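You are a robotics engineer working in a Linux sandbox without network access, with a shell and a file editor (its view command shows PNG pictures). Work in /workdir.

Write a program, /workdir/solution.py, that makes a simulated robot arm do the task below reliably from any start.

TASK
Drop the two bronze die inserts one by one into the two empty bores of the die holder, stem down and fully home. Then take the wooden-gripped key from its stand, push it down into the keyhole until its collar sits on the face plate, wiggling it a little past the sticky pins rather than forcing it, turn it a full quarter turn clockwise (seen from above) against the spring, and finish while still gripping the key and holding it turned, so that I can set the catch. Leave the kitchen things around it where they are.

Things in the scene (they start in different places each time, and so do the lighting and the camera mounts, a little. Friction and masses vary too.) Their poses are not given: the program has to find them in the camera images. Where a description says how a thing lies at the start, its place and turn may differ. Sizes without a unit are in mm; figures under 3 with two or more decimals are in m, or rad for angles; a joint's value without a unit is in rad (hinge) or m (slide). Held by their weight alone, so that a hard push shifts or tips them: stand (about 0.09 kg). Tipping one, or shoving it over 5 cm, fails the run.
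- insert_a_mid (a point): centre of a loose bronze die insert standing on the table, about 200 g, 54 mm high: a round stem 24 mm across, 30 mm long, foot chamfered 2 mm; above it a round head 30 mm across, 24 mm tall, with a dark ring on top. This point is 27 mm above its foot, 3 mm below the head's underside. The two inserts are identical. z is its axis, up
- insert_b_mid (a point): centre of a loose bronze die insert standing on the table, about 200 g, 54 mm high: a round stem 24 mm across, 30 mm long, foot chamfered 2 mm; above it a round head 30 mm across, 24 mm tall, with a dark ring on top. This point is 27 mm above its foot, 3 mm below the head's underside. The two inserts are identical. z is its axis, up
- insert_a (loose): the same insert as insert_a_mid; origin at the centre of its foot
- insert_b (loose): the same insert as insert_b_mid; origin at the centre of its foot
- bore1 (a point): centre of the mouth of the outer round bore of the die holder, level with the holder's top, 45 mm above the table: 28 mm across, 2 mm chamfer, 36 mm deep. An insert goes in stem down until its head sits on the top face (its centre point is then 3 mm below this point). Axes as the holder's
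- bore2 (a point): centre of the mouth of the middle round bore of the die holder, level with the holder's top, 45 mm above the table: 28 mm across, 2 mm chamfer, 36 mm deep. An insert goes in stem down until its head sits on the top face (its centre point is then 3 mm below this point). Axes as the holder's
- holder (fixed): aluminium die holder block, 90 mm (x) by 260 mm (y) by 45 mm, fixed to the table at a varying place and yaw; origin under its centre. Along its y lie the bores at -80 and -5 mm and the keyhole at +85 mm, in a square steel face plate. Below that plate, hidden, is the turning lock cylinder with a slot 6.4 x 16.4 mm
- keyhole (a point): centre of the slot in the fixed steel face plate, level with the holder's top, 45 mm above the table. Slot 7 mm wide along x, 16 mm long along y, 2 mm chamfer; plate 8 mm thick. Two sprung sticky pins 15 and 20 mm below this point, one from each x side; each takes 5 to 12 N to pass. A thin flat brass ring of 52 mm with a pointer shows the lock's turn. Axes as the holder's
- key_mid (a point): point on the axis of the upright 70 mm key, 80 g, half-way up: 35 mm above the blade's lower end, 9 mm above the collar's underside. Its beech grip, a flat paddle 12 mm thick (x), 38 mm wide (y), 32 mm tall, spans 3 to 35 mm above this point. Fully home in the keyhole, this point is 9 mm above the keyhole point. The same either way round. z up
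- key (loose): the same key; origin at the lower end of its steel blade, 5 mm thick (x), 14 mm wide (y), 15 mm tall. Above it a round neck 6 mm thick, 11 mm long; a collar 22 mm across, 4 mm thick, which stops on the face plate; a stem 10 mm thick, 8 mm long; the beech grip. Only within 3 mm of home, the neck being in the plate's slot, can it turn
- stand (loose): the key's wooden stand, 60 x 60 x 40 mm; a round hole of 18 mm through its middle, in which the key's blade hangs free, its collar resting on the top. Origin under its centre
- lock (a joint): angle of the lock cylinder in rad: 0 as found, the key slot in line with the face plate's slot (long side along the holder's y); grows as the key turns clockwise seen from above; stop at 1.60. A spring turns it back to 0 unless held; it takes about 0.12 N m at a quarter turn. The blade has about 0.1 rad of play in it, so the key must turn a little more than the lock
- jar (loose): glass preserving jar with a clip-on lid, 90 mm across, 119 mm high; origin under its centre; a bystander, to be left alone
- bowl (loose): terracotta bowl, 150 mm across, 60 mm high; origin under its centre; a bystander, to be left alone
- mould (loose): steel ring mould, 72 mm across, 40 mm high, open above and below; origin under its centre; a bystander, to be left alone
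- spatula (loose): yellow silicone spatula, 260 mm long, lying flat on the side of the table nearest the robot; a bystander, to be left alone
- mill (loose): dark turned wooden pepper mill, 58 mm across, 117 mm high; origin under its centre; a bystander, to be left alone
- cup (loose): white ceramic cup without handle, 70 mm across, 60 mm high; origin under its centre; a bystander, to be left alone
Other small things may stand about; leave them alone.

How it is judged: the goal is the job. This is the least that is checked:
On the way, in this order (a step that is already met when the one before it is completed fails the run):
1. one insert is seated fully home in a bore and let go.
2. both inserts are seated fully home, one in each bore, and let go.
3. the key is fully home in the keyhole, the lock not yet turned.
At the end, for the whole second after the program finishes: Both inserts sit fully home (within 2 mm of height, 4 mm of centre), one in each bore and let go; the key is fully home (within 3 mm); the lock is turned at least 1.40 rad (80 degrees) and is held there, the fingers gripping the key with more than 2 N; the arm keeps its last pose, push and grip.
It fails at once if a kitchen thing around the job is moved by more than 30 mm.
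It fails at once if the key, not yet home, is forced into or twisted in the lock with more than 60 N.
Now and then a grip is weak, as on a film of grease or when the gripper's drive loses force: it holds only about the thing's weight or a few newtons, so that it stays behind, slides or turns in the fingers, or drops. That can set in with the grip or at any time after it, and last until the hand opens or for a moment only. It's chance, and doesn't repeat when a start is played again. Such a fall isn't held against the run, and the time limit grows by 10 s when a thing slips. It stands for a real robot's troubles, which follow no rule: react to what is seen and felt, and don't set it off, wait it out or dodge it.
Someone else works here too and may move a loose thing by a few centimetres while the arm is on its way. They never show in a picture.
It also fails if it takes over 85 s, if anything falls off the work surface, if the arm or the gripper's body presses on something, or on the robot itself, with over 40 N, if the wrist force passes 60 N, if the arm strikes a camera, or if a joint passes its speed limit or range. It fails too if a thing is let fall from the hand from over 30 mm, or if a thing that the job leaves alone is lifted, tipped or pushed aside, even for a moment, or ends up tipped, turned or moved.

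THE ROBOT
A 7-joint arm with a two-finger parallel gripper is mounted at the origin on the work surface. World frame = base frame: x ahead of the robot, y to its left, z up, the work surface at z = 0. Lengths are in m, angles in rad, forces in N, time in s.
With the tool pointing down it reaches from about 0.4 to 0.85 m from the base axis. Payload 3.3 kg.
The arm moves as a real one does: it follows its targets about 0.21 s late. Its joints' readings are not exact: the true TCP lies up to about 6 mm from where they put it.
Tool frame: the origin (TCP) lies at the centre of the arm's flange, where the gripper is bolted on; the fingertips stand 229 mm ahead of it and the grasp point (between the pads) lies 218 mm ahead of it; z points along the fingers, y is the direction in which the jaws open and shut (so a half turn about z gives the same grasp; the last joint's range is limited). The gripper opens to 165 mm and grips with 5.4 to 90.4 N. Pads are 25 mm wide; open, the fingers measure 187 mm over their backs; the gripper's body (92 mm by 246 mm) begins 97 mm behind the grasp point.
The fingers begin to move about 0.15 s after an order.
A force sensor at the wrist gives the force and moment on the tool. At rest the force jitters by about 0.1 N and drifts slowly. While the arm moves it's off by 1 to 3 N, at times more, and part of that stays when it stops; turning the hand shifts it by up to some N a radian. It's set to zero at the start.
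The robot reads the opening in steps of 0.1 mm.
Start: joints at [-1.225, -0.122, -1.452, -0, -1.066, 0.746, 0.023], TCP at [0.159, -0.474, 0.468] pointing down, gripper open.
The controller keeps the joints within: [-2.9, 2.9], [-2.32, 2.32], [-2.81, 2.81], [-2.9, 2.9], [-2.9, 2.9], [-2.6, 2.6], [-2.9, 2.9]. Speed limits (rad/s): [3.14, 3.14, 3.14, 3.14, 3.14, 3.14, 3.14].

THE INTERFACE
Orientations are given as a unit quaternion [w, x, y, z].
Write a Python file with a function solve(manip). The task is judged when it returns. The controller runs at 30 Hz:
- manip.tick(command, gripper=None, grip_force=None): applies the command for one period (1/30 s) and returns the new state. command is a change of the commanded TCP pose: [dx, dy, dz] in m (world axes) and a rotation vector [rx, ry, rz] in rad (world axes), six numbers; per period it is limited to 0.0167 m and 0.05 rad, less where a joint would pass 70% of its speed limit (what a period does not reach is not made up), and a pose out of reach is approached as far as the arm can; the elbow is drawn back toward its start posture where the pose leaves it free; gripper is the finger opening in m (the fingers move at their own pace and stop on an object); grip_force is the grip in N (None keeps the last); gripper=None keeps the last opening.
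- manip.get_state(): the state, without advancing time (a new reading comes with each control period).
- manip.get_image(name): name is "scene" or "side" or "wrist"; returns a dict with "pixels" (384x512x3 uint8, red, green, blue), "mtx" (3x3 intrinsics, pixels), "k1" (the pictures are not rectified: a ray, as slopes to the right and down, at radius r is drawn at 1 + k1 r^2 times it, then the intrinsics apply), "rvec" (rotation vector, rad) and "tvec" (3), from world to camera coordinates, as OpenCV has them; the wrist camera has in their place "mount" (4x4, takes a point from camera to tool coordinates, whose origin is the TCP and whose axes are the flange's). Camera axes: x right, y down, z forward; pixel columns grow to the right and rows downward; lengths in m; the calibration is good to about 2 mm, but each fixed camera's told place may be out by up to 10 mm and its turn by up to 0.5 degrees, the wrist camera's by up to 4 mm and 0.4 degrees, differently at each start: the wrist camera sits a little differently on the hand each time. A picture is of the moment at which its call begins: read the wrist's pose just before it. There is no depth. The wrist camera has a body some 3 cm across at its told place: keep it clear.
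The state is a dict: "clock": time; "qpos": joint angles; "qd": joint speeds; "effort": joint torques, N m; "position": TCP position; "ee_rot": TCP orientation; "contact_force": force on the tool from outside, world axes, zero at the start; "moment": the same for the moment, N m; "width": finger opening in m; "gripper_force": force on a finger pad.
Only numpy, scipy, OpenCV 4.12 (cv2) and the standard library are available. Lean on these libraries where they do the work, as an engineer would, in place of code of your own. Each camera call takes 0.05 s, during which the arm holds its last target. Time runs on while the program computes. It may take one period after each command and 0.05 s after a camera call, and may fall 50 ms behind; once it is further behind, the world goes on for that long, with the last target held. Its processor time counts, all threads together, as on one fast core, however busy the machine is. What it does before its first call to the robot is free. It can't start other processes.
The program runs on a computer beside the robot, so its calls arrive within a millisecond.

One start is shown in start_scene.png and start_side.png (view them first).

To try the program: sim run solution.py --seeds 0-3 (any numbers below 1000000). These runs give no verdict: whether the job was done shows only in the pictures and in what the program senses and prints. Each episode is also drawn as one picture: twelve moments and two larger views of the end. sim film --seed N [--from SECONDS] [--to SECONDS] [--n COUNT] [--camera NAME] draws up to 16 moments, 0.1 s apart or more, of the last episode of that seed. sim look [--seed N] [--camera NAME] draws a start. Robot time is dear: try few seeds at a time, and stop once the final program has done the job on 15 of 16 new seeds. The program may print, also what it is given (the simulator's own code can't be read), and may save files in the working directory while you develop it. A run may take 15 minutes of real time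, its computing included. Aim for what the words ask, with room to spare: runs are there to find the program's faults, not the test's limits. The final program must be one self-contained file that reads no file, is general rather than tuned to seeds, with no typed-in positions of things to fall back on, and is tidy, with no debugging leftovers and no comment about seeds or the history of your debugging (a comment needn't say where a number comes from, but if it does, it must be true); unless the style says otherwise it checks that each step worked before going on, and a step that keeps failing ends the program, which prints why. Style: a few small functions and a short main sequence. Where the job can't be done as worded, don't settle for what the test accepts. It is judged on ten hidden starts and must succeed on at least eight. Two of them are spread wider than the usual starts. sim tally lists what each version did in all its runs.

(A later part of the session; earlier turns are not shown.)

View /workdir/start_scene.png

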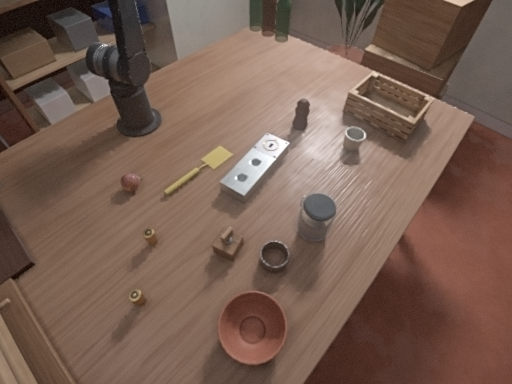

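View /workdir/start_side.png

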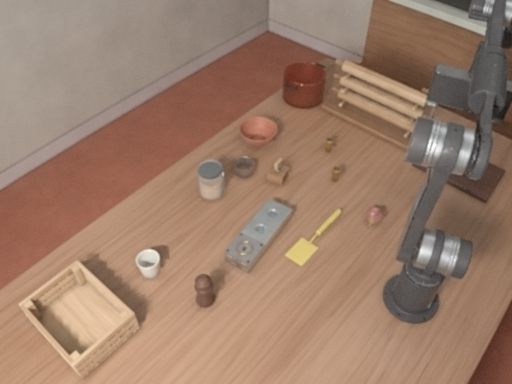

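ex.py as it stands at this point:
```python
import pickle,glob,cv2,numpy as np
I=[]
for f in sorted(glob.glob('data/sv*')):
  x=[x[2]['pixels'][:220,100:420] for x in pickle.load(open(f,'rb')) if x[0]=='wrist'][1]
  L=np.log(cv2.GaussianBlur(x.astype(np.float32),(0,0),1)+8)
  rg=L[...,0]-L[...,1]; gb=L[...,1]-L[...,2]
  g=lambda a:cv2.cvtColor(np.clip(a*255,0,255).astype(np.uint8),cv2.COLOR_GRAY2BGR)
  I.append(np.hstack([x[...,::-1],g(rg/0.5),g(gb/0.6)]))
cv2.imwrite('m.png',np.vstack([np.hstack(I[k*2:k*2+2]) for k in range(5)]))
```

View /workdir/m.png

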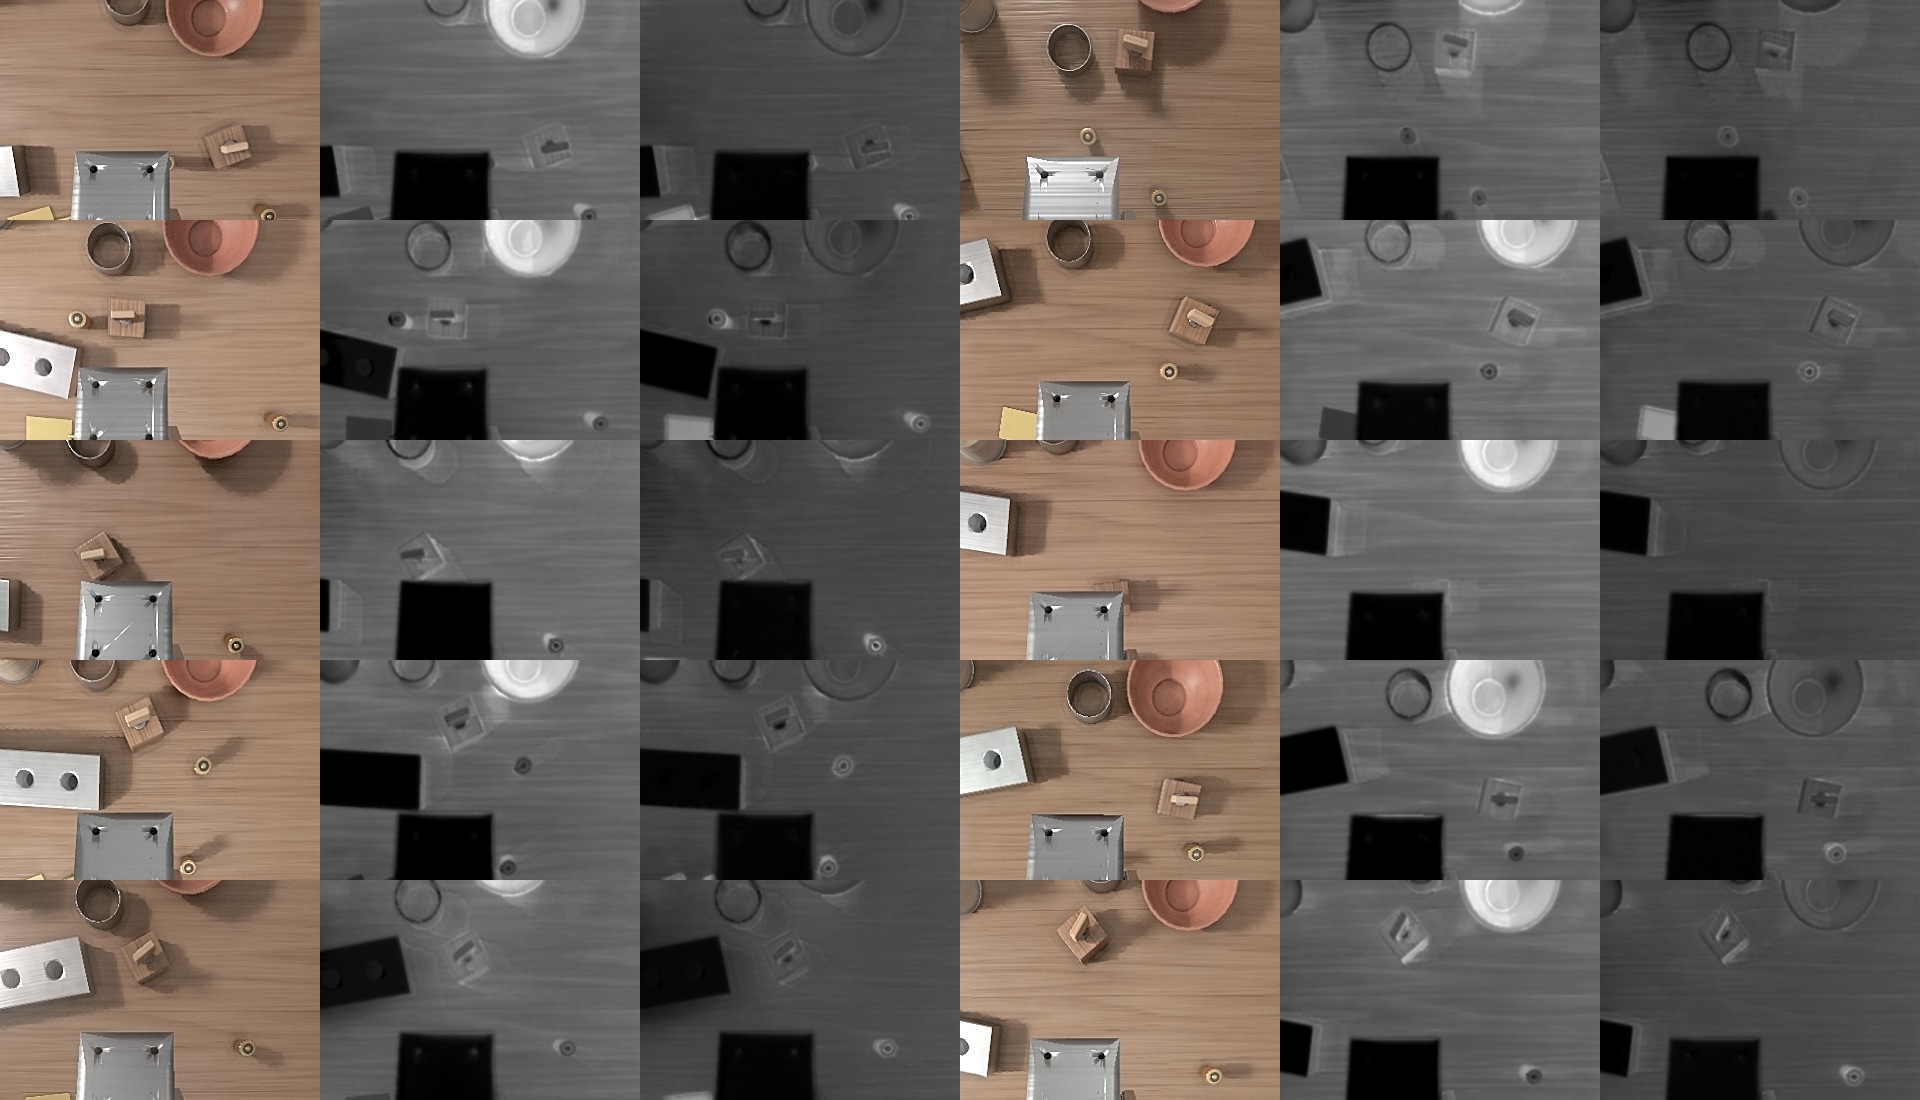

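```bash
cd /workdir; cat > vis.py <<'E'
import cv2, numpy as np
from collections import namedtuple
from scipy.spatial.transform import Rotation as Rot
cv2.setNumThreads(1)
Shot = namedtuple("Shot", "tones mtx k1 rot origin")
Spot = namedtuple("Spot", "xy yaw score")

def tones(rgb):
    r, g, b = np.moveaxis(np.log(np.asarray(rgb, np.float32) + 12), -1, 0)
    return np.stack([(r + g + b) / 3, 3 * (r - g), 3 * (g - b)], -1)

def mkshot(s, im):
    R = Rot.from_quat(s["ee_rot"], scalar_first=True).as_matrix(); M = im["mount"]
    return Shot(tones(im["pixels"]), im["mtx"], im["k1"], R @ M[:3, :3], s["position"] + R @ M[:3, 3])

def plan_view(shots, centre, z, half, res):
    n = round(half / res)
    axis = np.arange(-n, n + 1, dtype=np.float32) * res
    x, y = np.meshgrid(axis + np.float32(centre[0]), axis + np.float32(centre[1]))
    points = np.dstack([x, y, np.full_like(x, z)])
    total, weights = 0, 0
    for shot in shots:
        rays = points - shot.origin.astype(np.float32)
        cam = rays @ shot.rot.astype(np.float32)
        slope = cam[..., :2] / cam[..., 2:]
        r2 = (slope ** 2).sum(-1)
        u, v = (np.float32(shot.mtx[i, i]) * slope[..., i] * (1 + shot.k1 * r2) + np.float32(shot.mtx[i, 2]) for i in (0, 1))
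        clear = np.minimum.reduce([u, 511 - u, v, 245 - v, np.maximum.reduce([143 - v, 158 - u, u - 305])])
        w = np.clip(clear / 6, 0, 1) * (r2 < 2) * (rays[..., 2] ** 2 / (rays ** 2).sum(-1)) ** 5
        total = total + w[..., None] * cv2.remap(shot.tones, u, v, cv2.INTER_LINEAR)
        weights = weights + w
    seen = weights > 1e-4
    view = total / np.maximum(weights, 1e-9)[..., None]
    view[~seen] = np.median(view[seen], 0) if seen.any() else 0
    return view.astype(np.float32)

def paint(model, res):
    (hx, hy), ground, parts = model
    k = 3
    x, y = np.meshgrid(*((np.arange(k * (2 * n + 1)) - (k * (2 * n + 1) - 1) / 2) * res * 1000 / k for n in (round(hx / res / 1000), round(hy / res / 1000))))
    rgb = np.full(x.shape + (3,), ground, np.float32)
    for colour, cy, size in parts:
        inside = np.hypot(x, y - cy) < size / 2 if np.isscalar(size) else (abs(x) < size[0] / 2) & (abs(y - cy) < size[1] / 2)
        rgb[inside] = colour
    return cv2.resize(tones(rgb), None, fx=1 / k, fy=1 / k, interpolation=cv2.INTER_AREA)

def match(shots, model, z, centre, radius, res, yaws, count=1, floor=0.1):
    template = paint(model, res)
    template -= template.mean((0, 1))
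    h, w = template.shape[:2]
    view = plan_view(shots, centre, z, radius + res * np.hypot(h, w) / 2, res)
    mid, n = view.shape[0] // 2, round(radius / res)
    found = []
    for yaw in yaws:
        turn = np.array([[np.cos(yaw), -np.sin(yaw)], [np.sin(yaw), np.cos(yaw)]])
        warp = np.c_[turn, mid - turn @ (n + w // 2, n + h // 2)]
        image = cv2.warpAffine(view, warp, (2 * n + w, 2 * n + h), flags=cv2.INTER_LINEAR | cv2.WARP_INVERSE_MAP, borderMode=cv2.BORDER_REPLICATE)
        spread = (cv2.blur(image ** 2, (w, h)) - cv2.blur(image, (w, h)) ** 2).sum(-1)[h // 2:-(h // 2), w // 2:-(w // 2)]
        score = cv2.matchTemplate(image, template, cv2.TM_CCORR) / np.sqrt((spread + floor ** 2) * h * w * (template ** 2).sum())
        for _ in range(count):
            _, best, _, at = cv2.minMaxLoc(score)
            found.append(Spot(centre + turn @ (np.array(at) - n) * res, yaw, best))
            cv2.circle(score, at, round(0.025 / res), -1, -1)
    spots = []
    for spot in sorted(found, key=lambda s: -s.score):
        if all(np.linalg.norm(spot.xy - s.xy) > 0.025 for s in spots):
            spots.append(spot)
    return spots[:count]
WOOD=(160,128,102); STEEL=(200,200,200); BRONZE=(205,180,125); DARK=(75,72,68)
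INSERT=((14,14),WOOD,[(BRONZE,0,30),(DARK,0,19),(BRONZE,0,8.5)])
KEY=((13,26),(145,105,82),[((195,163,130),0,(12,38))])
HOLDER=((57,142),WOOD,[(STEEL,0,(90,260)),((90,90,90),-80,29),((90,90,90),-5,29),((50,50,50),85,(8,17))])
E
cat > ex.py <<'E'
import pickle,glob,time
from vis import *
np.set_printoptions(precision=3,suppress=True,linewidth=200)
I=[]
for f in sorted(glob.glob('data/sv*')):
  S=[mkshot(x[1],x[2]) for x in pickle.load(open(f,'rb')) if x[0]=='wrist']
  c=np.array([.55,-.08]); print(f)
  im=np.clip((plan_view(S,c,.06,.45,.002)[...,0]-3.8)*150,0,255).astype(np.uint8); im=cv2.cvtColor(im,cv2.COLOR_GRAY2BGR)
  for nm,m,z,res,yaws,k,col in (("ins",INSERT,.054,.002,[0],4,(0,255,255)),("key",KEY,.084,.0025,np.arange(12)*np.pi/12,3,(0,0,255)),("hold",HOLDER,.045,.005,np.arange(60)*np.pi/30,1,(255,0,0))):
    t=time.time(); r=match(S,m,z,c,.42,res,yaws,k); print(" ",nm,"%.2f"%(time.time()-t),[(s.xy.round(3).tolist(),round(float(s.yaw),2),round(s.score,2)) for s in r])
    for s in r[:2 if nm=="ins" else 1]: cv2.circle(im,tuple(((s.xy-c)/.002+225).astype(int).tolist()),14,col,1)
  I.append(im[:,70:400])
cv2.imwrite('m.png',np.vstack([np.hstack(I[k*5:k*5+5]) for k in range(2)]))
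E
python3 ex.py
```

View /workdir/m.png

```text
data/sv_218247792.pkl
  ins 0.41 [([0.752, 0.146], 0.0, 0.28), ([0.49, 0.204], 0.0, 0.25), ([0.484, 0.126], 0.0, 0.25), ([0.506, -0.18], 0.0, 0.23)]
  key 2.61 [([0.534, -0.289], 0.26, 0.65), ([0.444, -0.08], 0.26, 0.54), ([0.428, -0.02], 0.26, 0.51)]
  hold 3.44 [([0.484, 0.215], 0.1, 0.75)]
data/sv_218248287.pkl
  ins 0.28 [([0.55, -0.116], 0.0, 0.4), ([0.446, -0.24], 0.0, 0.37), ([0.75, 0.092], 0.0, 0.27), ([0.678, -0.192], 0.0, 0.26)]
  key 2.34 [([0.691, -0.193], 2.88, 0.63), ([0.432, -0.075], 0.26, 0.55), ([0.409, -0.02], 0.52, 0.54)]
  hold 3.50 [([0.478, 0.254], 0.31, 0.77)]
data/sv_218248887.pkl
  ins 0.49 [([0.612, -0.034], 0.0, 0.33), ([0.532, 0.022], 0.0, 0.3), ([0.752, 0.108], 0.0, 0.28), ([0.556, 0.102], 0.0, 0.25)]
  key 2.64 [([0.615, -0.11], 0.0, 0.58), ([0.408, -0.112], 0.0, 0.48), ([0.537, 0.18], 2.88, 0.47)]
  hold 3.35 [([0.549, 0.109], 6.07, 0.78)]
data/sv_218251848.pkl
  ins 0.44 [([0.662, 0.152], 0.0, 0.31), ([0.676, 0.082], 0.0, 0.29), ([0.678, 0.28], 0.0, 0.21), ([0.6, -0.292], 0.0, 0.2)]
  key 2.39 [([0.611, -0.294], 2.62, 0.62), ([0.412, -0.064], 2.88, 0.53), ([0.398, -0.184], 2.88, 0.46)]
  hold 3.26 [([0.667, 0.165], 0.21, 0.83)]
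data/sv_218274574.pkl
  ins 0.39 [([0.506, 0.134], 0.0, 0.29), ([0.55, 0.266], 0.0, 0.25), ([0.366, 0.27], 0.0, 0.24), ([0.512, 0.218], 0.0, 0.24)]
  key 1.92 [([0.584, -0.063], 0.26, 0.67), ([0.742, 0.167], 0.0, 0.52), ([0.742, 0.198], 0.0, 0.5)]
  hold 2.91 [([0.517, 0.225], 6.18, 0.77)]
data/sv_218278030.pkl
  ins 0.30 [([0.644, 0.138], 0.0, 0.29), ([0.7, 0.254], 0.0, 0.25), ([0.636, 0.264], 0.0, 0.25), ([0.632, 0.064], 0.0, 0.24)]
  key 2.18 [([0.512, -0.154], 0.52, 0.58), ([0.606, 0.032], 1.31, 0.45), ([0.73, 0.093], 2.36, 0.44)]
  hold 3.18 [([0.649, 0.146], 6.18, 0.8)]
data/sv_218278565.pkl
  ins 0.45 [([0.6, -0.24], 0.0, 0.33), ([0.576, -0.024], 0.0, 0.27), ([0.426, -0.22], 0.0, 0.26), ([0.556, 0.18], 0.0, 0.26)]
  key 2.61 [([0.671, -0.134], 0.52, 0.61), ([0.358, 0.018], 0.0, 0.53), ([0.382, 0.086], 2.09, 0.46)]
  hold 3.50 [([0.58, 0.063], 6.18, 0.79)]
data/sv_218289499.pkl
  ins 0.40 [([0.452, -0.306], 0.0, 0.3), ([0.604, 0.042], 0.0, 0.27), ([0.426, -0.132], 0.0, 0.25), ([0.752, 0.15], 0.0, 0.24)]
  key 2.63 [([0.545, -0.275], 0.0, 0.62), ([0.373, -0.178], 0.0, 0.58), ([0.375, -0.115], 0.0, 0.48)]
  hold 3.28 [([0.594, 0.124], 0.21, 0.83)]
data/sv_218307884.pkl
  ins 0.46 [([0.446, -0.11], 0.0, 0.23), ([0.64, -0.154], 0.0, 0.21), ([0.5, -0.322], 0.0, 0.2), ([0.62, 0.004], 0.0, 0.2)]
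  key 2.51 [([0.649, -0.144], 0.79, 0.58), ([0.742, 0.198], 0.0, 0.5), ([0.406, -0.178], 0.26, 0.47)]
  hold 3.54 [([0.612, 0.086], 0.21, 0.77)]
data/sv_218308330.pkl
  ins 0.41 [([0.434, -0.064], 0.0, 0.31), ([0.678, -0.12], 0.0, 0.29), ([0.514, 0.172], 0.0, 0.26), ([0.498, 0.1], 0.0, 0.25)]
  key 2.66 [([0.685, -0.106], 1.05, 0.53), ([0.39, -0.151], 0.26, 0.52), ([0.389, -0.03], 0.26, 0.5)]
  hold 3.32 [([0.515, 0.188], 6.07, 0.76)]
```

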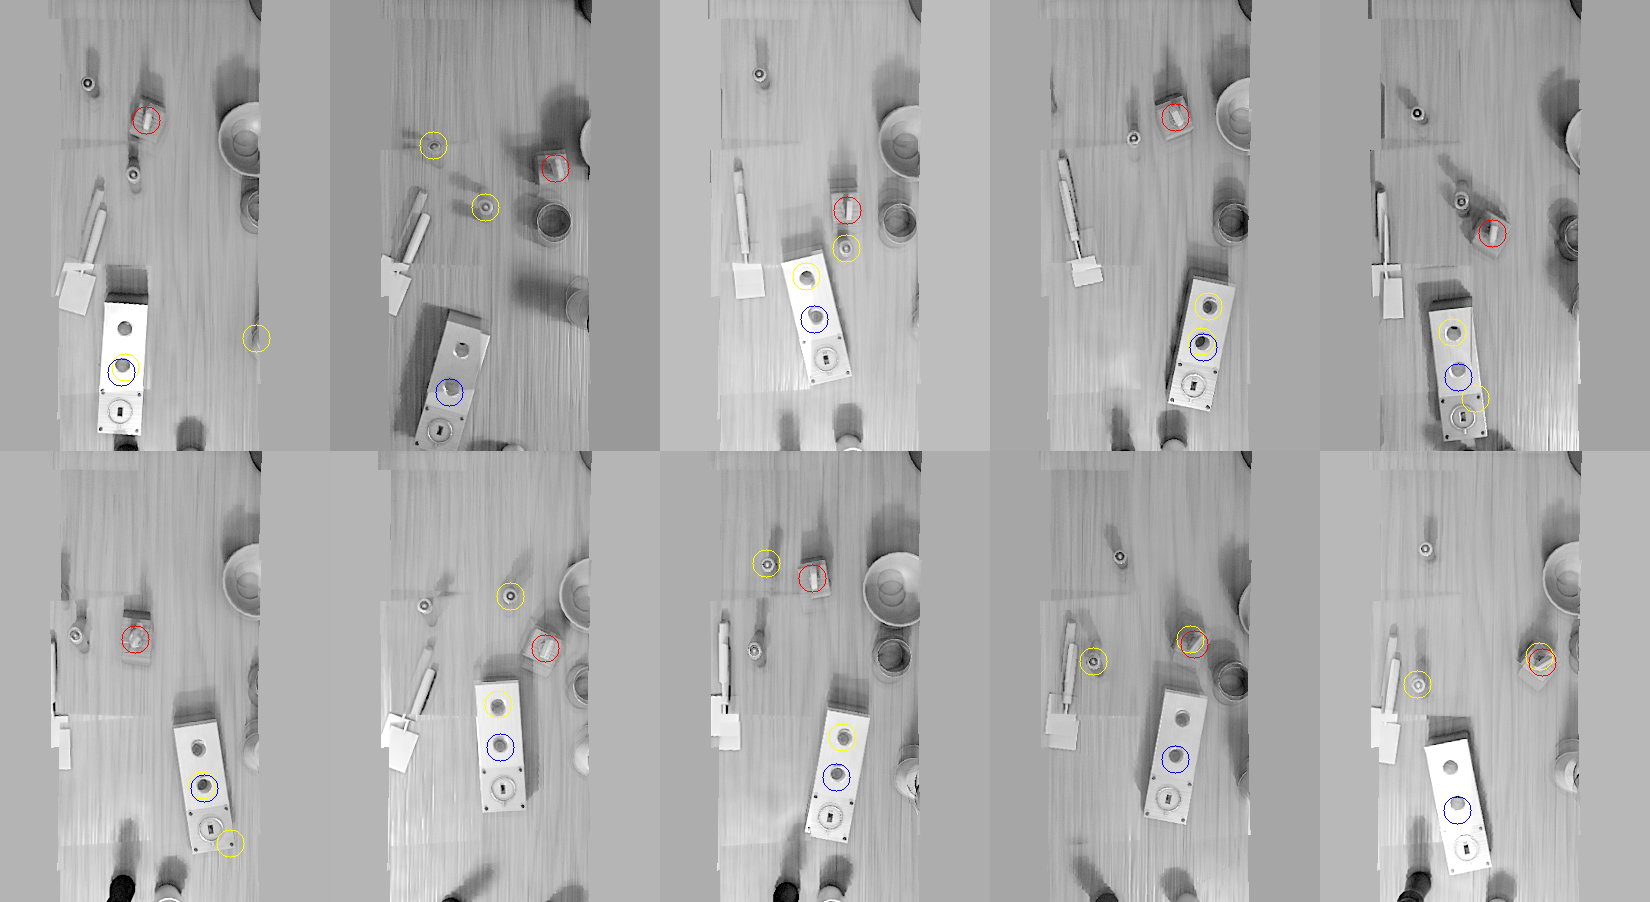

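```bash
cd /workdir; cat > ex2.py <<'E'
import pickle,glob,time
from vis import *
np.set_printoptions(precision=2,suppress=True,linewidth=200)
I=[]
for f in sorted(glob.glob('data/sv*')):
  S=[mkshot(x[1],x[2]) for x in pickle.load(open(f,'rb')) if x[0]=='wrist']
  c=np.array([.55,-.2])
  T=paint(((14,14),WOOD,[(BRONZE,0,30),(DARK,0,19),(BRONZE,0,8.5)]),.001)[...,0].copy()
  for s in S[:2]:
    v=plan_view([s],c,.054,.25,.001)
    sc=cv2.matchTemplate(v[...,0].copy(),T,cv2.TM_CCOEFF_NORMED); _,b,_,at=cv2.minMaxLoc(sc)
    p=v[max(at[1]-11,0):at[1]+40,max(at[0]-11,0):at[0]+40]
    if p.shape[:2]!=(51,51): continue
    y,x=np.mgrid[-25:26,-25:26]; r=np.hypot(x,y).round()
    print(round(b,2))
    if len(I)%4==0: print(np.array([p[r==k].mean(0) for k in range(20)]).T)
    g=lambda a:cv2.resize(np.clip(a*255,0,255).astype(np.uint8),None,fx=3,fy=3)
    I.append(np.vstack([g((p[...,0]-3.8)/1.8),g(p[...,1]/1.3),g(p[...,2]/1.6)]))
cv2.imwrite('m.png',np.vstack([np.hstack(I[k*9:k*9+9]) for k in range(2)]))
E
python3 ex2.py
```

View /workdir/m.png

```text
0.73
[[5.38 5.41 5.36 5.23 4.89 4.46 4.28 4.31 4.59 4.95 5.22 5.32 5.3  5.19 5.03 4.9  4.8  4.75 4.76 4.81]
 [0.27 0.25 0.25 0.27 0.36 0.49 0.58 0.59 0.51 0.41 0.33 0.3  0.32 0.41 0.5  0.58 0.64 0.69 0.69 0.66]
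 [0.41 0.39 0.38 0.4  0.56 0.81 1.03 1.08 0.92 0.7  0.55 0.49 0.5  0.6  0.69 0.74 0.79 0.8  0.75 0.65]]
0.8
0.74
0.69
0.53
[[4.64 4.61 4.57 4.56 4.56 4.55 4.54 4.55 4.59 4.68 4.8  4.87 4.97 5.   5.03 5.04 5.04 5.05 5.07 5.08]
 [0.55 0.56 0.59 0.6  0.6  0.61 0.62 0.62 0.62 0.58 0.53 0.51 0.47 0.47 0.46 0.47 0.47 0.47 0.47 0.47]
 [0.56 0.59 0.64 0.66 0.68 0.73 0.76 0.79 0.79 0.74 0.67 0.64 0.58 0.56 0.56 0.56 0.56 0.56 0.54 0.54]]
0.82
0.78
0.76
0.75
[[5.22 5.19 5.15 5.08 4.81 4.44 4.12 4.07 4.37 4.78 5.04 5.11 5.15 5.17 5.08 4.91 4.66 4.55 4.57 4.63]
 [0.27 0.27 0.26 0.25 0.32 0.44 0.57 0.62 0.52 0.4  0.35 0.35 0.35 0.36 0.42 0.53 0.69 0.77 0.76 0.73]
 [0.48 0.48 0.46 0.45 0.58 0.83 1.18 1.31 1.07 0.77 0.62 0.61 0.57 0.54 0.59 0.73 0.94 0.98 0.85 0.73]]
0.82
0.79
0.51
0.85
[[5.08 5.12 5.2  5.14 4.81 4.31 4.13 4.16 4.33 4.72 5.03 5.12 5.18 5.21 5.1  4.9  4.78 4.79 4.84 4.88]
 [0.29 0.27 0.23 0.22 0.29 0.43 0.49 0.5  0.48 0.39 0.34 0.35 0.35 0.35 0.43 0.57 0.66 0.68 0.66 0.65]
 [0.57 0.52 0.43 0.4  0.51 0.78 0.9  0.93 0.93 0.74 0.61 0.61 0.6  0.58 0.65 0.8  0.88 0.83 0.73 0.66]]
0.78
0.65
0.6
0.8
[[5.23 5.22 5.16 5.04 4.74 4.42 4.27 4.23 4.32 4.74 5.03 5.11 5.15 5.14 5.06 4.92 4.82 4.8  4.84 4.86]
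 [0.29 0.29 0.29 0.33 0.42 0.54 0.61 0.66 0.66 0.5  0.4  0.39 0.38 0.39 0.45 0.56 0.63 0.66 0.65 0.64]
 [0.41 0.41 0.41 0.45 0.59 0.79 0.92 1.06 1.11 0.8  0.61 0.59 0.57 0.57 0.63 0.76 0.82 0.8  0.73 0.67]]
0.8
0.54
0.71
```

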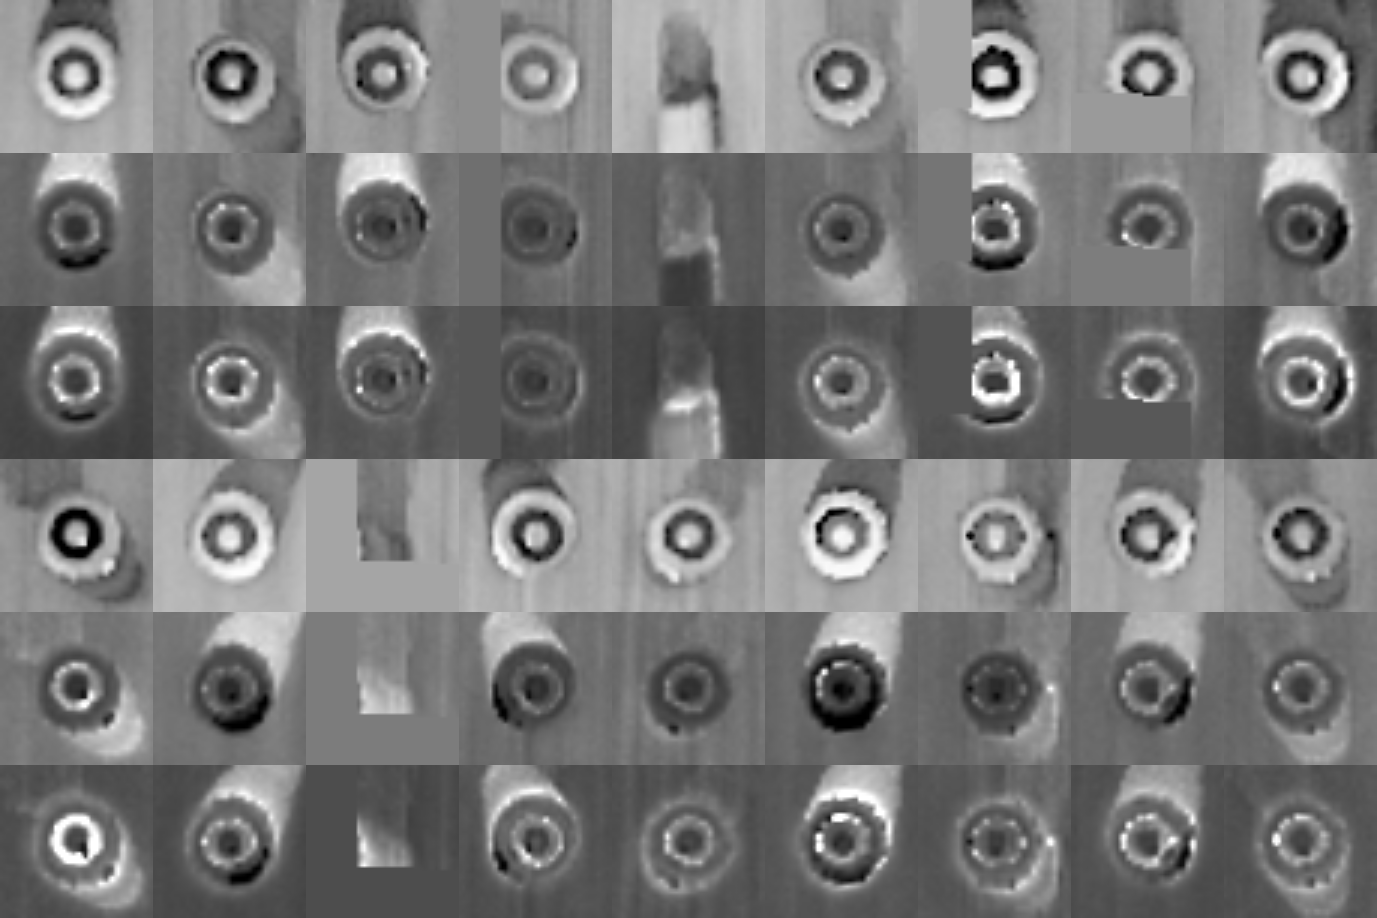

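```bash
cd /workdir; cat > vis.py <<'E'
import cv2, numpy as np
from collections import namedtuple
from scipy.spatial.transform import Rotation as Rot
cv2.setNumThreads(1)
Shot = namedtuple("Shot", "tones mtx k1 rot origin")
Spot = namedtuple("Spot", "xy yaw score")
Model = namedtuple("Model", "z mix half parts")

def mkshot(s, im):
    R = Rot.from_quat(s["ee_rot"], scalar_first=True).as_matrix(); M = im["mount"]
    return Shot(np.log(im["pixels"].astype(np.float32) + 12), im["mtx"], im["k1"], R @ M[:3, :3], s["position"] + R @ M[:3, 3])

def plan_view(shots, mix, centre, z, half, res):
    n = round(half / res)
    axis = np.arange(-n, n + 1) * res
    total = weights = 0
    for shot in shots:
        dx, dy, dz = np.float32(axis + centre[0] - shot.origin[0]), np.float32(axis + centre[1] - shot.origin[1])[:, None], np.float32(z - shot.origin[2])
        right, down, ahead = (a * dx + b * dy + c * dz for a, b, c in np.float32(shot.rot.T))
        r2 = (right ** 2 + down ** 2) / ahead ** 2
        gain = (1 + np.float32(shot.k1) * r2) / ahead
        (fx, _, cx), (_, fy, cy), _ = np.float32(shot.mtx)
        u, v = cx + fx * gain * right, cy + fy * gain * down
        weight = cv2.remap(CLEAR, u, v, cv2.INTER_LINEAR) * (r2 < 2) * (dz ** 2 / (dx ** 2 + dy ** 2 + dz ** 2)) ** 5
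        total = total + weight * cv2.remap(shot.tones @ np.float32(mix), u, v, cv2.INTER_LINEAR)
        weights = weights + weight
    seen = weights > 1e-4
    view = total / np.maximum(weights, 1e-9)
    view[~seen] = view[seen].mean() if seen.any() else 0
    return view - view.mean()
CLEAR=np.ones((384,512),np.float32); CLEAR[248:]=0; CLEAR[146:,161:302]=0; CLEAR=cv2.blur(CLEAR,(7,7))

def paint(model, res):
    nx, ny = (round(half / 1000 / res) * 2 + 1 for half in model.half)
    x, y = np.meshgrid(*((np.arange(3 * n) - (3 * n - 1) / 2) * res * 1000 / 3 for n in (nx, ny)))
    image = np.zeros(x.shape, np.float32)
    for tone, cy, size in model.parts:
        inside = np.hypot(x, y - cy) < size / 2 if np.isscalar(size) else (abs(x) < size[0] / 2) & (abs(y - cy) < size[1] / 2)
        image[inside] = tone
    image = cv2.resize(image, (nx, ny), interpolation=cv2.INTER_AREA)
    return image - image.mean()

def match(shots, model, centre, radius, res, yaws, count=1, floor=0.1):
    template = paint(model, res)
    h, w = template.shape[:2]
    view = plan_view(shots, model.mix, centre, model.z, radius + res * np.hypot(h, w) / 2, res)
    mid, n = view.shape[0] // 2, round(radius / res)
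    found = []
    for yaw in yaws:
        turn = np.array([[np.cos(yaw), -np.sin(yaw)], [np.sin(yaw), np.cos(yaw)]])
        warp = np.c_[turn, mid - turn @ (n + w // 2, n + h // 2)]
        image = cv2.warpAffine(view, warp, (2 * n + w, 2 * n + h), flags=cv2.INTER_LINEAR | cv2.WARP_INVERSE_MAP, borderMode=cv2.BORDER_REPLICATE)
        spread = (cv2.blur(image ** 2, (w, h)) - cv2.blur(image, (w, h)) ** 2)[h // 2:-(h // 2), w // 2:-(w // 2)]
        score = cv2.matchTemplate(image, template, cv2.TM_CCORR) / np.sqrt((spread + floor ** 2) * h * w * (template ** 2).sum())
        for _ in range(count):
            _, best, _, at = cv2.minMaxLoc(score)
            found.append(Spot(centre + turn @ (np.array(at) - n) * res, yaw, best))
            cv2.circle(score, at, round(0.025 / res), -1, -1)
    spots = []
    for spot in sorted(found, key=lambda s: -s.score):
        if all(np.linalg.norm(spot.xy - s.xy) > 0.025 for s in spots):
            spots.append(spot)
    return spots[:count]
BRIGHT=(.3,.6,.1); PALE=(-2,.5,2.5); NEUTRAL=(-3,0,3.5)
INSERT=Model(.054,BRIGHT,(12,12),[(1,0,30),(-2,0,17.5),(1,0,8.5)])
KEY=Model(.084,PALE,(13,26),[(1,0,(12,38))])
HOLDER=Model(.045,PALE,(57,142),[(1,0,(90,260)),(0,-80,29),(0,-5,29),(0,85,(8,17))])
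E
cat > ex.py <<'E'
import pickle,glob,time
from vis import *
np.set_printoptions(precision=3,suppress=True,linewidth=200)
I=[]
for f in sorted(glob.glob('data/sv*')):
  S=[mkshot(x[1],x[2]) for x in pickle.load(open(f,'rb')) if x[0]=='wrist']
  c=np.array([.55,-.08]); print(f)
  for nm,m,res,yaws,k in (("ins",INSERT,.002,[0],4),("key",KEY,.003,np.arange(12)*np.pi/12,3),("key",KEY._replace(mix=(-3,3.5,.5)),.003,np.arange(12)*np.pi/12,3),("key",KEY._replace(mix=(-5,4,2)),.003,np.arange(12)*np.pi/12,3),("hold",HOLDER,.006,np.arange(48)*np.pi/24,2)):
    t=time.time(); r=match(S,m,c,.42,res,yaws,k); print(" ",nm,"%.2f"%(time.time()-t),[(s.xy.round(3).tolist(),round(float(s.yaw),2),round(s.score,2)) for s in r])
E
python3 ex.py
```

```text
data/sv_218247792.pkl
  ins 0.07 [([0.412, -0.368], 0.0, 0.8), ([0.506, -0.182], 0.0, 0.7), ([0.48, 0.296], 0.0, 0.49), ([0.484, 0.124], 0.0, 0.46)]
  key 0.09 [([0.535, -0.289], 0.26, 0.74), ([0.444, -0.08], 0.26, 0.62), ([0.437, -0.054], 0.26, 0.57)]
  key 0.08 [([0.535, -0.289], 0.26, 0.79), ([0.444, -0.08], 0.26, 0.69), ([0.428, -0.019], 0.26, 0.65)]
  key 0.09 [([0.535, -0.289], 0.26, 0.77), ([0.444, -0.08], 0.26, 0.68), ([0.74, 0.171], 2.62, 0.64)]
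  hold 0.13 [([0.484, 0.214], 0.0, 0.79), ([0.457, 0.206], 3.53, 0.39)]
data/sv_218248287.pkl
  ins 0.05 [([0.55, -0.116], 0.0, 0.72), ([0.444, -0.24], 0.0, 0.64), ([0.454, 0.332], 0.0, 0.45), ([0.372, -0.008], 0.0, 0.44)]
  key 0.10 [([0.691, -0.192], 2.88, 0.72), ([0.408, -0.013], 0.52, 0.61), ([0.354, -0.245], 1.31, 0.59)]
  key 0.10 [([0.691, -0.192], 2.88, 0.79), ([0.431, -0.075], 0.26, 0.64), ([0.426, -0.141], 0.52, 0.64)]
  key 0.11 [([0.691, -0.192], 2.88, 0.79), ([0.354, -0.245], 1.31, 0.69), ([0.409, -0.016], 0.52, 0.63)]
  hold 0.14 [([0.479, 0.255], 0.26, 0.82), ([0.471, 0.284], 3.4, 0.61)]
data/sv_218248887.pkl
  ins 0.07 [([0.436, -0.386], 0.0, 0.85), ([0.612, -0.034], 0.0, 0.83), ([0.328, -0.49], 0.0, 0.48), ([0.394, -0.194], 0.0, 0.47)]
  key 0.12 [([0.616, -0.11], 0.0, 0.64), ([0.507, 0.003], 1.31, 0.53), ([0.548, -0.008], 1.31, 0.52)]
  key 0.11 [([0.616, -0.11], 0.0, 0.68), ([0.408, -0.113], 2.88, 0.65), ([0.415, -0.041], 0.0, 0.61)]
  key 0.11 [([0.616, -0.11], 0.0, 0.67), ([0.408, -0.113], 2.88, 0.59), ([0.507, 0.003], 1.31, 0.53)]
  hold 0.16 [([0.552, 0.112], 6.02, 0.85), ([0.56, 0.141], 6.02, 0.56)]
data/sv_218251848.pkl
  ins 0.06 [([0.526, -0.254], 0.0, 0.89), ([0.662, 0.152], 0.0, 0.5), ([0.676, 0.08], 0.0, 0.48), ([0.648, 0.244], 0.0, 0.47)]
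  key 0.10 [([0.61, -0.295], 2.62, 0.71), ([0.399, -0.179], 2.88, 0.5), ([0.613, 0.263], 1.83, 0.5)]
  key 0.11 [([0.61, -0.295], 2.62, 0.73), ([0.412, -0.062], 2.88, 0.64), ([0.393, -0.203], 2.88, 0.55)]
  key 0.12 [([0.61, -0.295], 2.62, 0.73), ([0.412, -0.062], 2.88, 0.57), ([0.452, 0.005], 2.88, 0.53)]
  hold 0.17 [([0.665, 0.162], 0.26, 0.8), ([0.66, 0.189], 0.13, 0.53)]
data/sv_218274574.pkl
  ins 0.07 [([0.432, -0.306], 0.0, 0.89), ([0.522, -0.13], 0.0, 0.87), ([0.334, -0.23], 0.0, 0.5), ([0.506, 0.134], 0.0, 0.47)]
  key 0.10 [([0.585, -0.061], 0.26, 0.76), ([0.346, -0.149], 0.0, 0.76), ([0.343, -0.212], 0.0, 0.7)]
  key 0.11 [([0.585, -0.061], 0.26, 0.79), ([0.346, -0.149], 0.0, 0.76), ([0.364, 0.34], 0.0, 0.7)]
  key 0.12 [([0.585, -0.061], 0.26, 0.8), ([0.346, -0.149], 0.0, 0.77), ([0.517, -0.308], 0.0, 0.74)]
  hold 0.15 [([0.518, 0.227], 3.01, 0.81), ([0.718, 0.334], 0.0, 0.46)]
data/sv_218278030.pkl
  ins 0.06 [([0.388, -0.162], 0.0, 0.67), ([0.35, -0.014], 0.0, 0.48), ([0.344, -0.26], 0.0, 0.46), ([0.644, 0.14], 0.0, 0.46)]
  key 0.10 [([0.51, -0.155], 0.52, 0.63), ([0.73, 0.092], 2.36, 0.57), ([0.635, 0.25], 1.83, 0.53)]
  key 0.11 [([0.51, -0.155], 0.52, 0.67), ([0.349, -0.065], 0.0, 0.61), ([0.346, -0.137], 0.0, 0.58)]
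  key 0.11 [([0.51, -0.155], 0.52, 0.66), ([0.73, 0.092], 2.36, 0.6), ([0.349, -0.065], 0.0, 0.59)]
  hold 0.17 [([0.653, 0.149], 6.15, 0.85), ([0.657, 0.178], 6.15, 0.57)]
data/sv_218278565.pkl
  ins 0.07 [([0.602, -0.242], 0.0, 0.75), ([0.426, -0.22], 0.0, 0.74), ([0.576, -0.024], 0.0, 0.44), ([0.576, 0.054], 0.0, 0.42)]
  key 0.10 [([0.67, -0.135], 0.26, 0.7), ([0.353, 0.019], 0.26, 0.56), ([0.736, 0.08], 2.62, 0.54)]
  key 0.10 [([0.67, -0.135], 0.26, 0.72), ([0.353, 0.019], 0.26, 0.61), ([0.438, -0.067], 0.26, 0.57)]
  key 0.11 [([0.67, -0.132], 0.52, 0.73), ([0.353, 0.019], 0.26, 0.65), ([0.734, 0.077], 2.62, 0.56)]
  hold 0.14 [([0.581, 0.061], 6.15, 0.8), ([0.585, 0.091], 3.01, 0.57)]
data/sv_218289499.pkl
  ins 0.07 [([0.426, -0.132], 0.0, 0.72), ([0.452, -0.306], 0.0, 0.7), ([0.59, 0.118], 0.0, 0.44), ([0.582, 0.204], 0.0, 0.43)]
  key 0.09 [([0.547, -0.272], 0.0, 0.71), ([0.72, -0.289], 2.62, 0.64), ([0.376, -0.113], 0.0, 0.54)]
  key 0.09 [([0.547, -0.272], 0.0, 0.75), ([0.355, -0.041], 0.0, 0.71), ([0.376, -0.113], 0.0, 0.63)]
  key 0.10 [([0.547, -0.272], 0.0, 0.74), ([0.72, -0.289], 2.62, 0.71), ([0.355, -0.041], 0.0, 0.64)]
  hold 0.15 [([0.596, 0.126], 0.13, 0.83), ([0.592, 0.155], 3.27, 0.59)]
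data/sv_218307884.pkl
  ins 0.07 [([0.498, -0.322], 0.0, 0.83), ([0.444, -0.11], 0.0, 0.77), ([0.598, 0.168], 0.0, 0.41)]
  key 0.11 [([0.648, -0.144], 0.79, 0.67), ([0.745, 0.184], 0.0, 0.58), ([0.609, 0.2], 1.83, 0.51)]
  key 0.10 [([0.648, -0.144], 0.79, 0.7), ([0.403, -0.042], 0.26, 0.6), ([0.405, -0.178], 0.26, 0.6)]
  key 0.09 [([0.648, -0.144], 0.79, 0.71), ([0.745, 0.184], 0.0, 0.6), ([0.405, -0.178], 0.26, 0.56)]
  hold 0.15 [([0.613, 0.086], 0.13, 0.85), ([0.605, 0.145], 3.27, 0.59)]
data/sv_218308330.pkl
  ins 0.07 [([0.448, -0.338], 0.0, 0.8), ([0.434, -0.064], 0.0, 0.65), ([0.534, 0.268], 0.0, 0.5), ([0.68, -0.12], 0.0, 0.46)]
  key 0.11 [([0.684, -0.106], 1.05, 0.56), ([0.396, -0.084], 0.26, 0.56), ([0.389, -0.024], 0.26, 0.55)]
  key 0.11 [([0.391, -0.152], 0.0, 0.66), ([0.389, -0.024], 0.26, 0.63), ([0.396, -0.084], 0.26, 0.63)]
  key 0.09 [([0.389, -0.151], 0.26, 0.65), ([0.396, -0.084], 0.26, 0.63), ([0.389, -0.024], 0.26, 0.62)]
  hold 0.12 [([0.511, 0.191], 6.02, 0.76), ([0.52, 0.245], 3.01, 0.58)]
```

```bash
cd /workdir; python3 - <<'E'
s=open('vis.py').read()
s=s.replace("shot.tones @ np.float32(mix)","mix(shot.tones)")
s=s[:s.index("BRIGHT=")]+'''
def bright(t): return t @ np.float32([.3,.6,.1])
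def pale(t): return t @ np.float32([-2,.5,2.5])
def edges(t):
    g=bright(t)
    return np.sqrt(np.hypot(cv2.Sobel(g,-1,1,0),cv2.Sobel(g,-1,0,1)))
INSERT=Model(.054,bright,(12,12),[(1,0,30),(-2,0,17.5),(1,0,8.5)])
KEY=Model(.084,pale,(13,26),[(1,0,(12,38))])
STAND=Model(.040,edges,(38,38),[(1,0,(63,63)),(0,0,(57,57)),(1,0,26)])
HOLDER=Model(.045,pale,(57,142),[(1,0,(90,260))])
HOLES=Model(.045,bright,(22,104),[(-1,-80,29),(-1,-5,29),(-2,85,(8,17))])
'''
open('vis.py','w').write(s)
E
cat > ex.py <<'E'
import pickle,glob,time
from vis import *
np.set_printoptions(precision=3,suppress=True,linewidth=200)
I=[]
for f in sorted(glob.glob('data/sv*')):
  S=[mkshot(x[1],x[2]) for x in pickle.load(open(f,'rb')) if x[0]=='wrist']
  c=np.array([.55,-.08]); print(f); t=time.time()
  r=match(S,KEY,c,.42,.003,np.arange(12)*np.pi/12,8)
  o=[(s,match(S,STAND,s.xy,.006,.0015,np.arange(15)*np.pi/30)[0]) for s in r]
  print("  %.2f"%(time.time()-t),[(round(a.score,2),round(b.score,2)) for a,b in o])
  h=match(S,HOLDER,c,.42,.006,np.arange(24)*np.pi/24)[0]
  print("  ",h,[match(S,HOLES,h.xy,.015,.002,h.yaw+k+np.linspace(-.1,.1,11))[0] for k in (0,np.pi)])
E
python3 ex.py
```

```text
data/sv_218247792.pkl
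  0.95 [(0.74, 0.32), (0.62, 0.12), (0.57, 0.1), (0.57, 0.1), (0.56, 0.11), (0.51, 0.17), (0.49, 0.09), (0.49, 0.06)]
   Spot(xy=array([0.484, 0.214]), yaw=np.float64(0.0), score=0.7875708341598511) [Spot(xy=array([0.482, 0.216]), yaw=np.float64(0.06), score=0.8251391053199768), Spot(xy=array([0.482, 0.208]), yaw=np.float64(3.181592653589793), score=0.4776850640773773)]
data/sv_218248287.pkl
  0.97 [(0.72, 0.41), (0.61, 0.11), (0.59, 0.06), (0.58, 0.15), (0.55, 0.19), (0.55, 0.19), (0.54, 0.22), (0.53, 0.15)]
   Spot(xy=array([0.479, 0.255]), yaw=np.float64(0.2617993877991494), score=0.8427411317825317) [Spot(xy=array([0.481, 0.256]), yaw=np.float64(0.28179938779914937), score=0.6723013520240784), Spot(xy=array([0.483, 0.248]), yaw=np.float64(3.3833920413889427), score=0.4168049395084381)]
data/sv_218248887.pkl
  0.95 [(0.64, 0.4), (0.53, 0.05), (0.52, 0.06), (0.5, 0.11), (0.5, 0.05), (0.49, 0.08), (0.49, 0.04), (0.48, 0.09)]
   Spot(xy=array([0.552, 0.112]), yaw=np.float64(2.8797932657906435), score=0.8302000761032104) [Spot(xy=array([0.551, 0.102]), yaw=np.float64(2.8597932657906435), score=0.48945534229278564), Spot(xy=array([0.551, 0.11 ]), yaw=np.float64(6.041385919380437), score=0.798616886138916)]
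data/sv_218251848.pkl
  0.93 [(0.71, 0.41), (0.5, 0.17), (0.5, 0.08), (0.5, 0.22), (0.49, 0.25), (0.49, 0.12), (0.49, 0.08), (0.49, 0.18)]
   Spot(xy=array([0.665, 0.162]), yaw=np.float64(0.2617993877991494), score=0.7962727546691895) [Spot(xy=array([0.667, 0.162]), yaw=np.float64(0.2017993877991494), score=0.8663585186004639), Spot(xy=array([0.667, 0.154]), yaw=np.float64(3.3233920413889426), score=0.42442452907562256)]
data/sv_218274574.pkl
  0.96 [(0.76, 0.44), (0.76, 0.06), (0.7, 0.16), (0.7, 0.06), (0.66, 0.11), (0.64, 0.21), (0.6, 0.05), (0.59, 0.12)]
   Spot(xy=array([0.518, 0.227]), yaw=np.float64(3.010692959690218), score=0.8543155789375305) [Spot(xy=array([0.514, 0.215]), yaw=np.float64(3.030692959690218), score=0.431649386882782), Spot(xy=array([0.516, 0.225]), yaw=np.float64(6.17228561328001), score=0.5796477794647217)]
data/sv_218278030.pkl
  1.02 [(0.63, 0.38), (0.57, 0.1), (0.53, 0.09), (0.52, 0.12), (0.51, 0.09), (0.51, 0.09), (0.51, 0.17), (0.51, 0.25)]
   Spot(xy=array([0.653, 0.149]), yaw=np.float64(3.010692959690218), score=0.8393372297286987) [Spot(xy=array([0.648, 0.137]), yaw=np.float64(2.950692959690218), score=0.47866690158843994), Spot(xy=array([0.65 , 0.147]), yaw=np.float64(6.132285613280011), score=0.8262497186660767)]
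data/sv_218278565.pkl
  0.98 [(0.7, 0.49), (0.56, 0.14), (0.54, 0.22), (0.52, 0.01), (0.51, 0.1), (0.51, 0.01), (0.47, 0.16), (0.47, 0.25)]
   Spot(xy=array([0.581, 0.061]), yaw=np.float64(3.010692959690218), score=0.806182324886322) [Spot(xy=array([0.58 , 0.055]), yaw=np.float64(3.050692959690218), score=0.46842145919799805), Spot(xy=array([0.581, 0.063]), yaw=np.float64(6.21228561328001), score=0.8388578295707703)]
data/sv_218289499.pkl
  0.83 [(0.71, 0.41), (0.64, 0.11), (0.54, 0.18), (0.54, 0.12), (0.53, 0.27), (0.52, 0.18), (0.51, 0.06), (0.5, 0.14)]
   Spot(xy=array([0.596, 0.126]), yaw=np.float64(0.1308996938995747), score=0.8329034447669983) [Spot(xy=array([0.596, 0.122]), yaw=np.float64(0.1908996938995747), score=0.8290324807167053), Spot(xy=array([0.596, 0.114]), yaw=np.float64(3.3324923474893677), score=0.44024857878685)]
data/sv_218307884.pkl
  0.82 [(0.67, 0.38), (0.58, 0.13), (0.51, 0.12), (0.48, 0.01), (0.48, 0.03), (0.48, 0.12), (0.48, 0.05), (0.47, 0.1)]
   Spot(xy=array([0.613, 0.086]), yaw=np.float64(0.1308996938995747), score=0.8326605558395386) [Spot(xy=array([0.613, 0.084]), yaw=np.float64(0.1708996938995747), score=0.8092149496078491), Spot(xy=array([0.613, 0.075]), yaw=np.float64(3.3524923474893678), score=0.4072817265987396)]
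data/sv_218308330.pkl
  0.84 [(0.56, 0.45), (0.56, 0.16), (0.55, 0.16), (0.53, 0.16), (0.5, 0.14), (0.5, 0.11), (0.5, 0.01), (0.48, 0.17)]
   Spot(xy=array([0.513, 0.191]), yaw=np.float64(3.010692959690218), score=0.7832104563713074) [Spot(xy=array([0.513, 0.179]), yaw=np.float64(2.950692959690218), score=0.4243994355201721), Spot(xy=array([0.515, 0.189]), yaw=np.float64(6.092285613280011), score=0.8102911710739136)]
```

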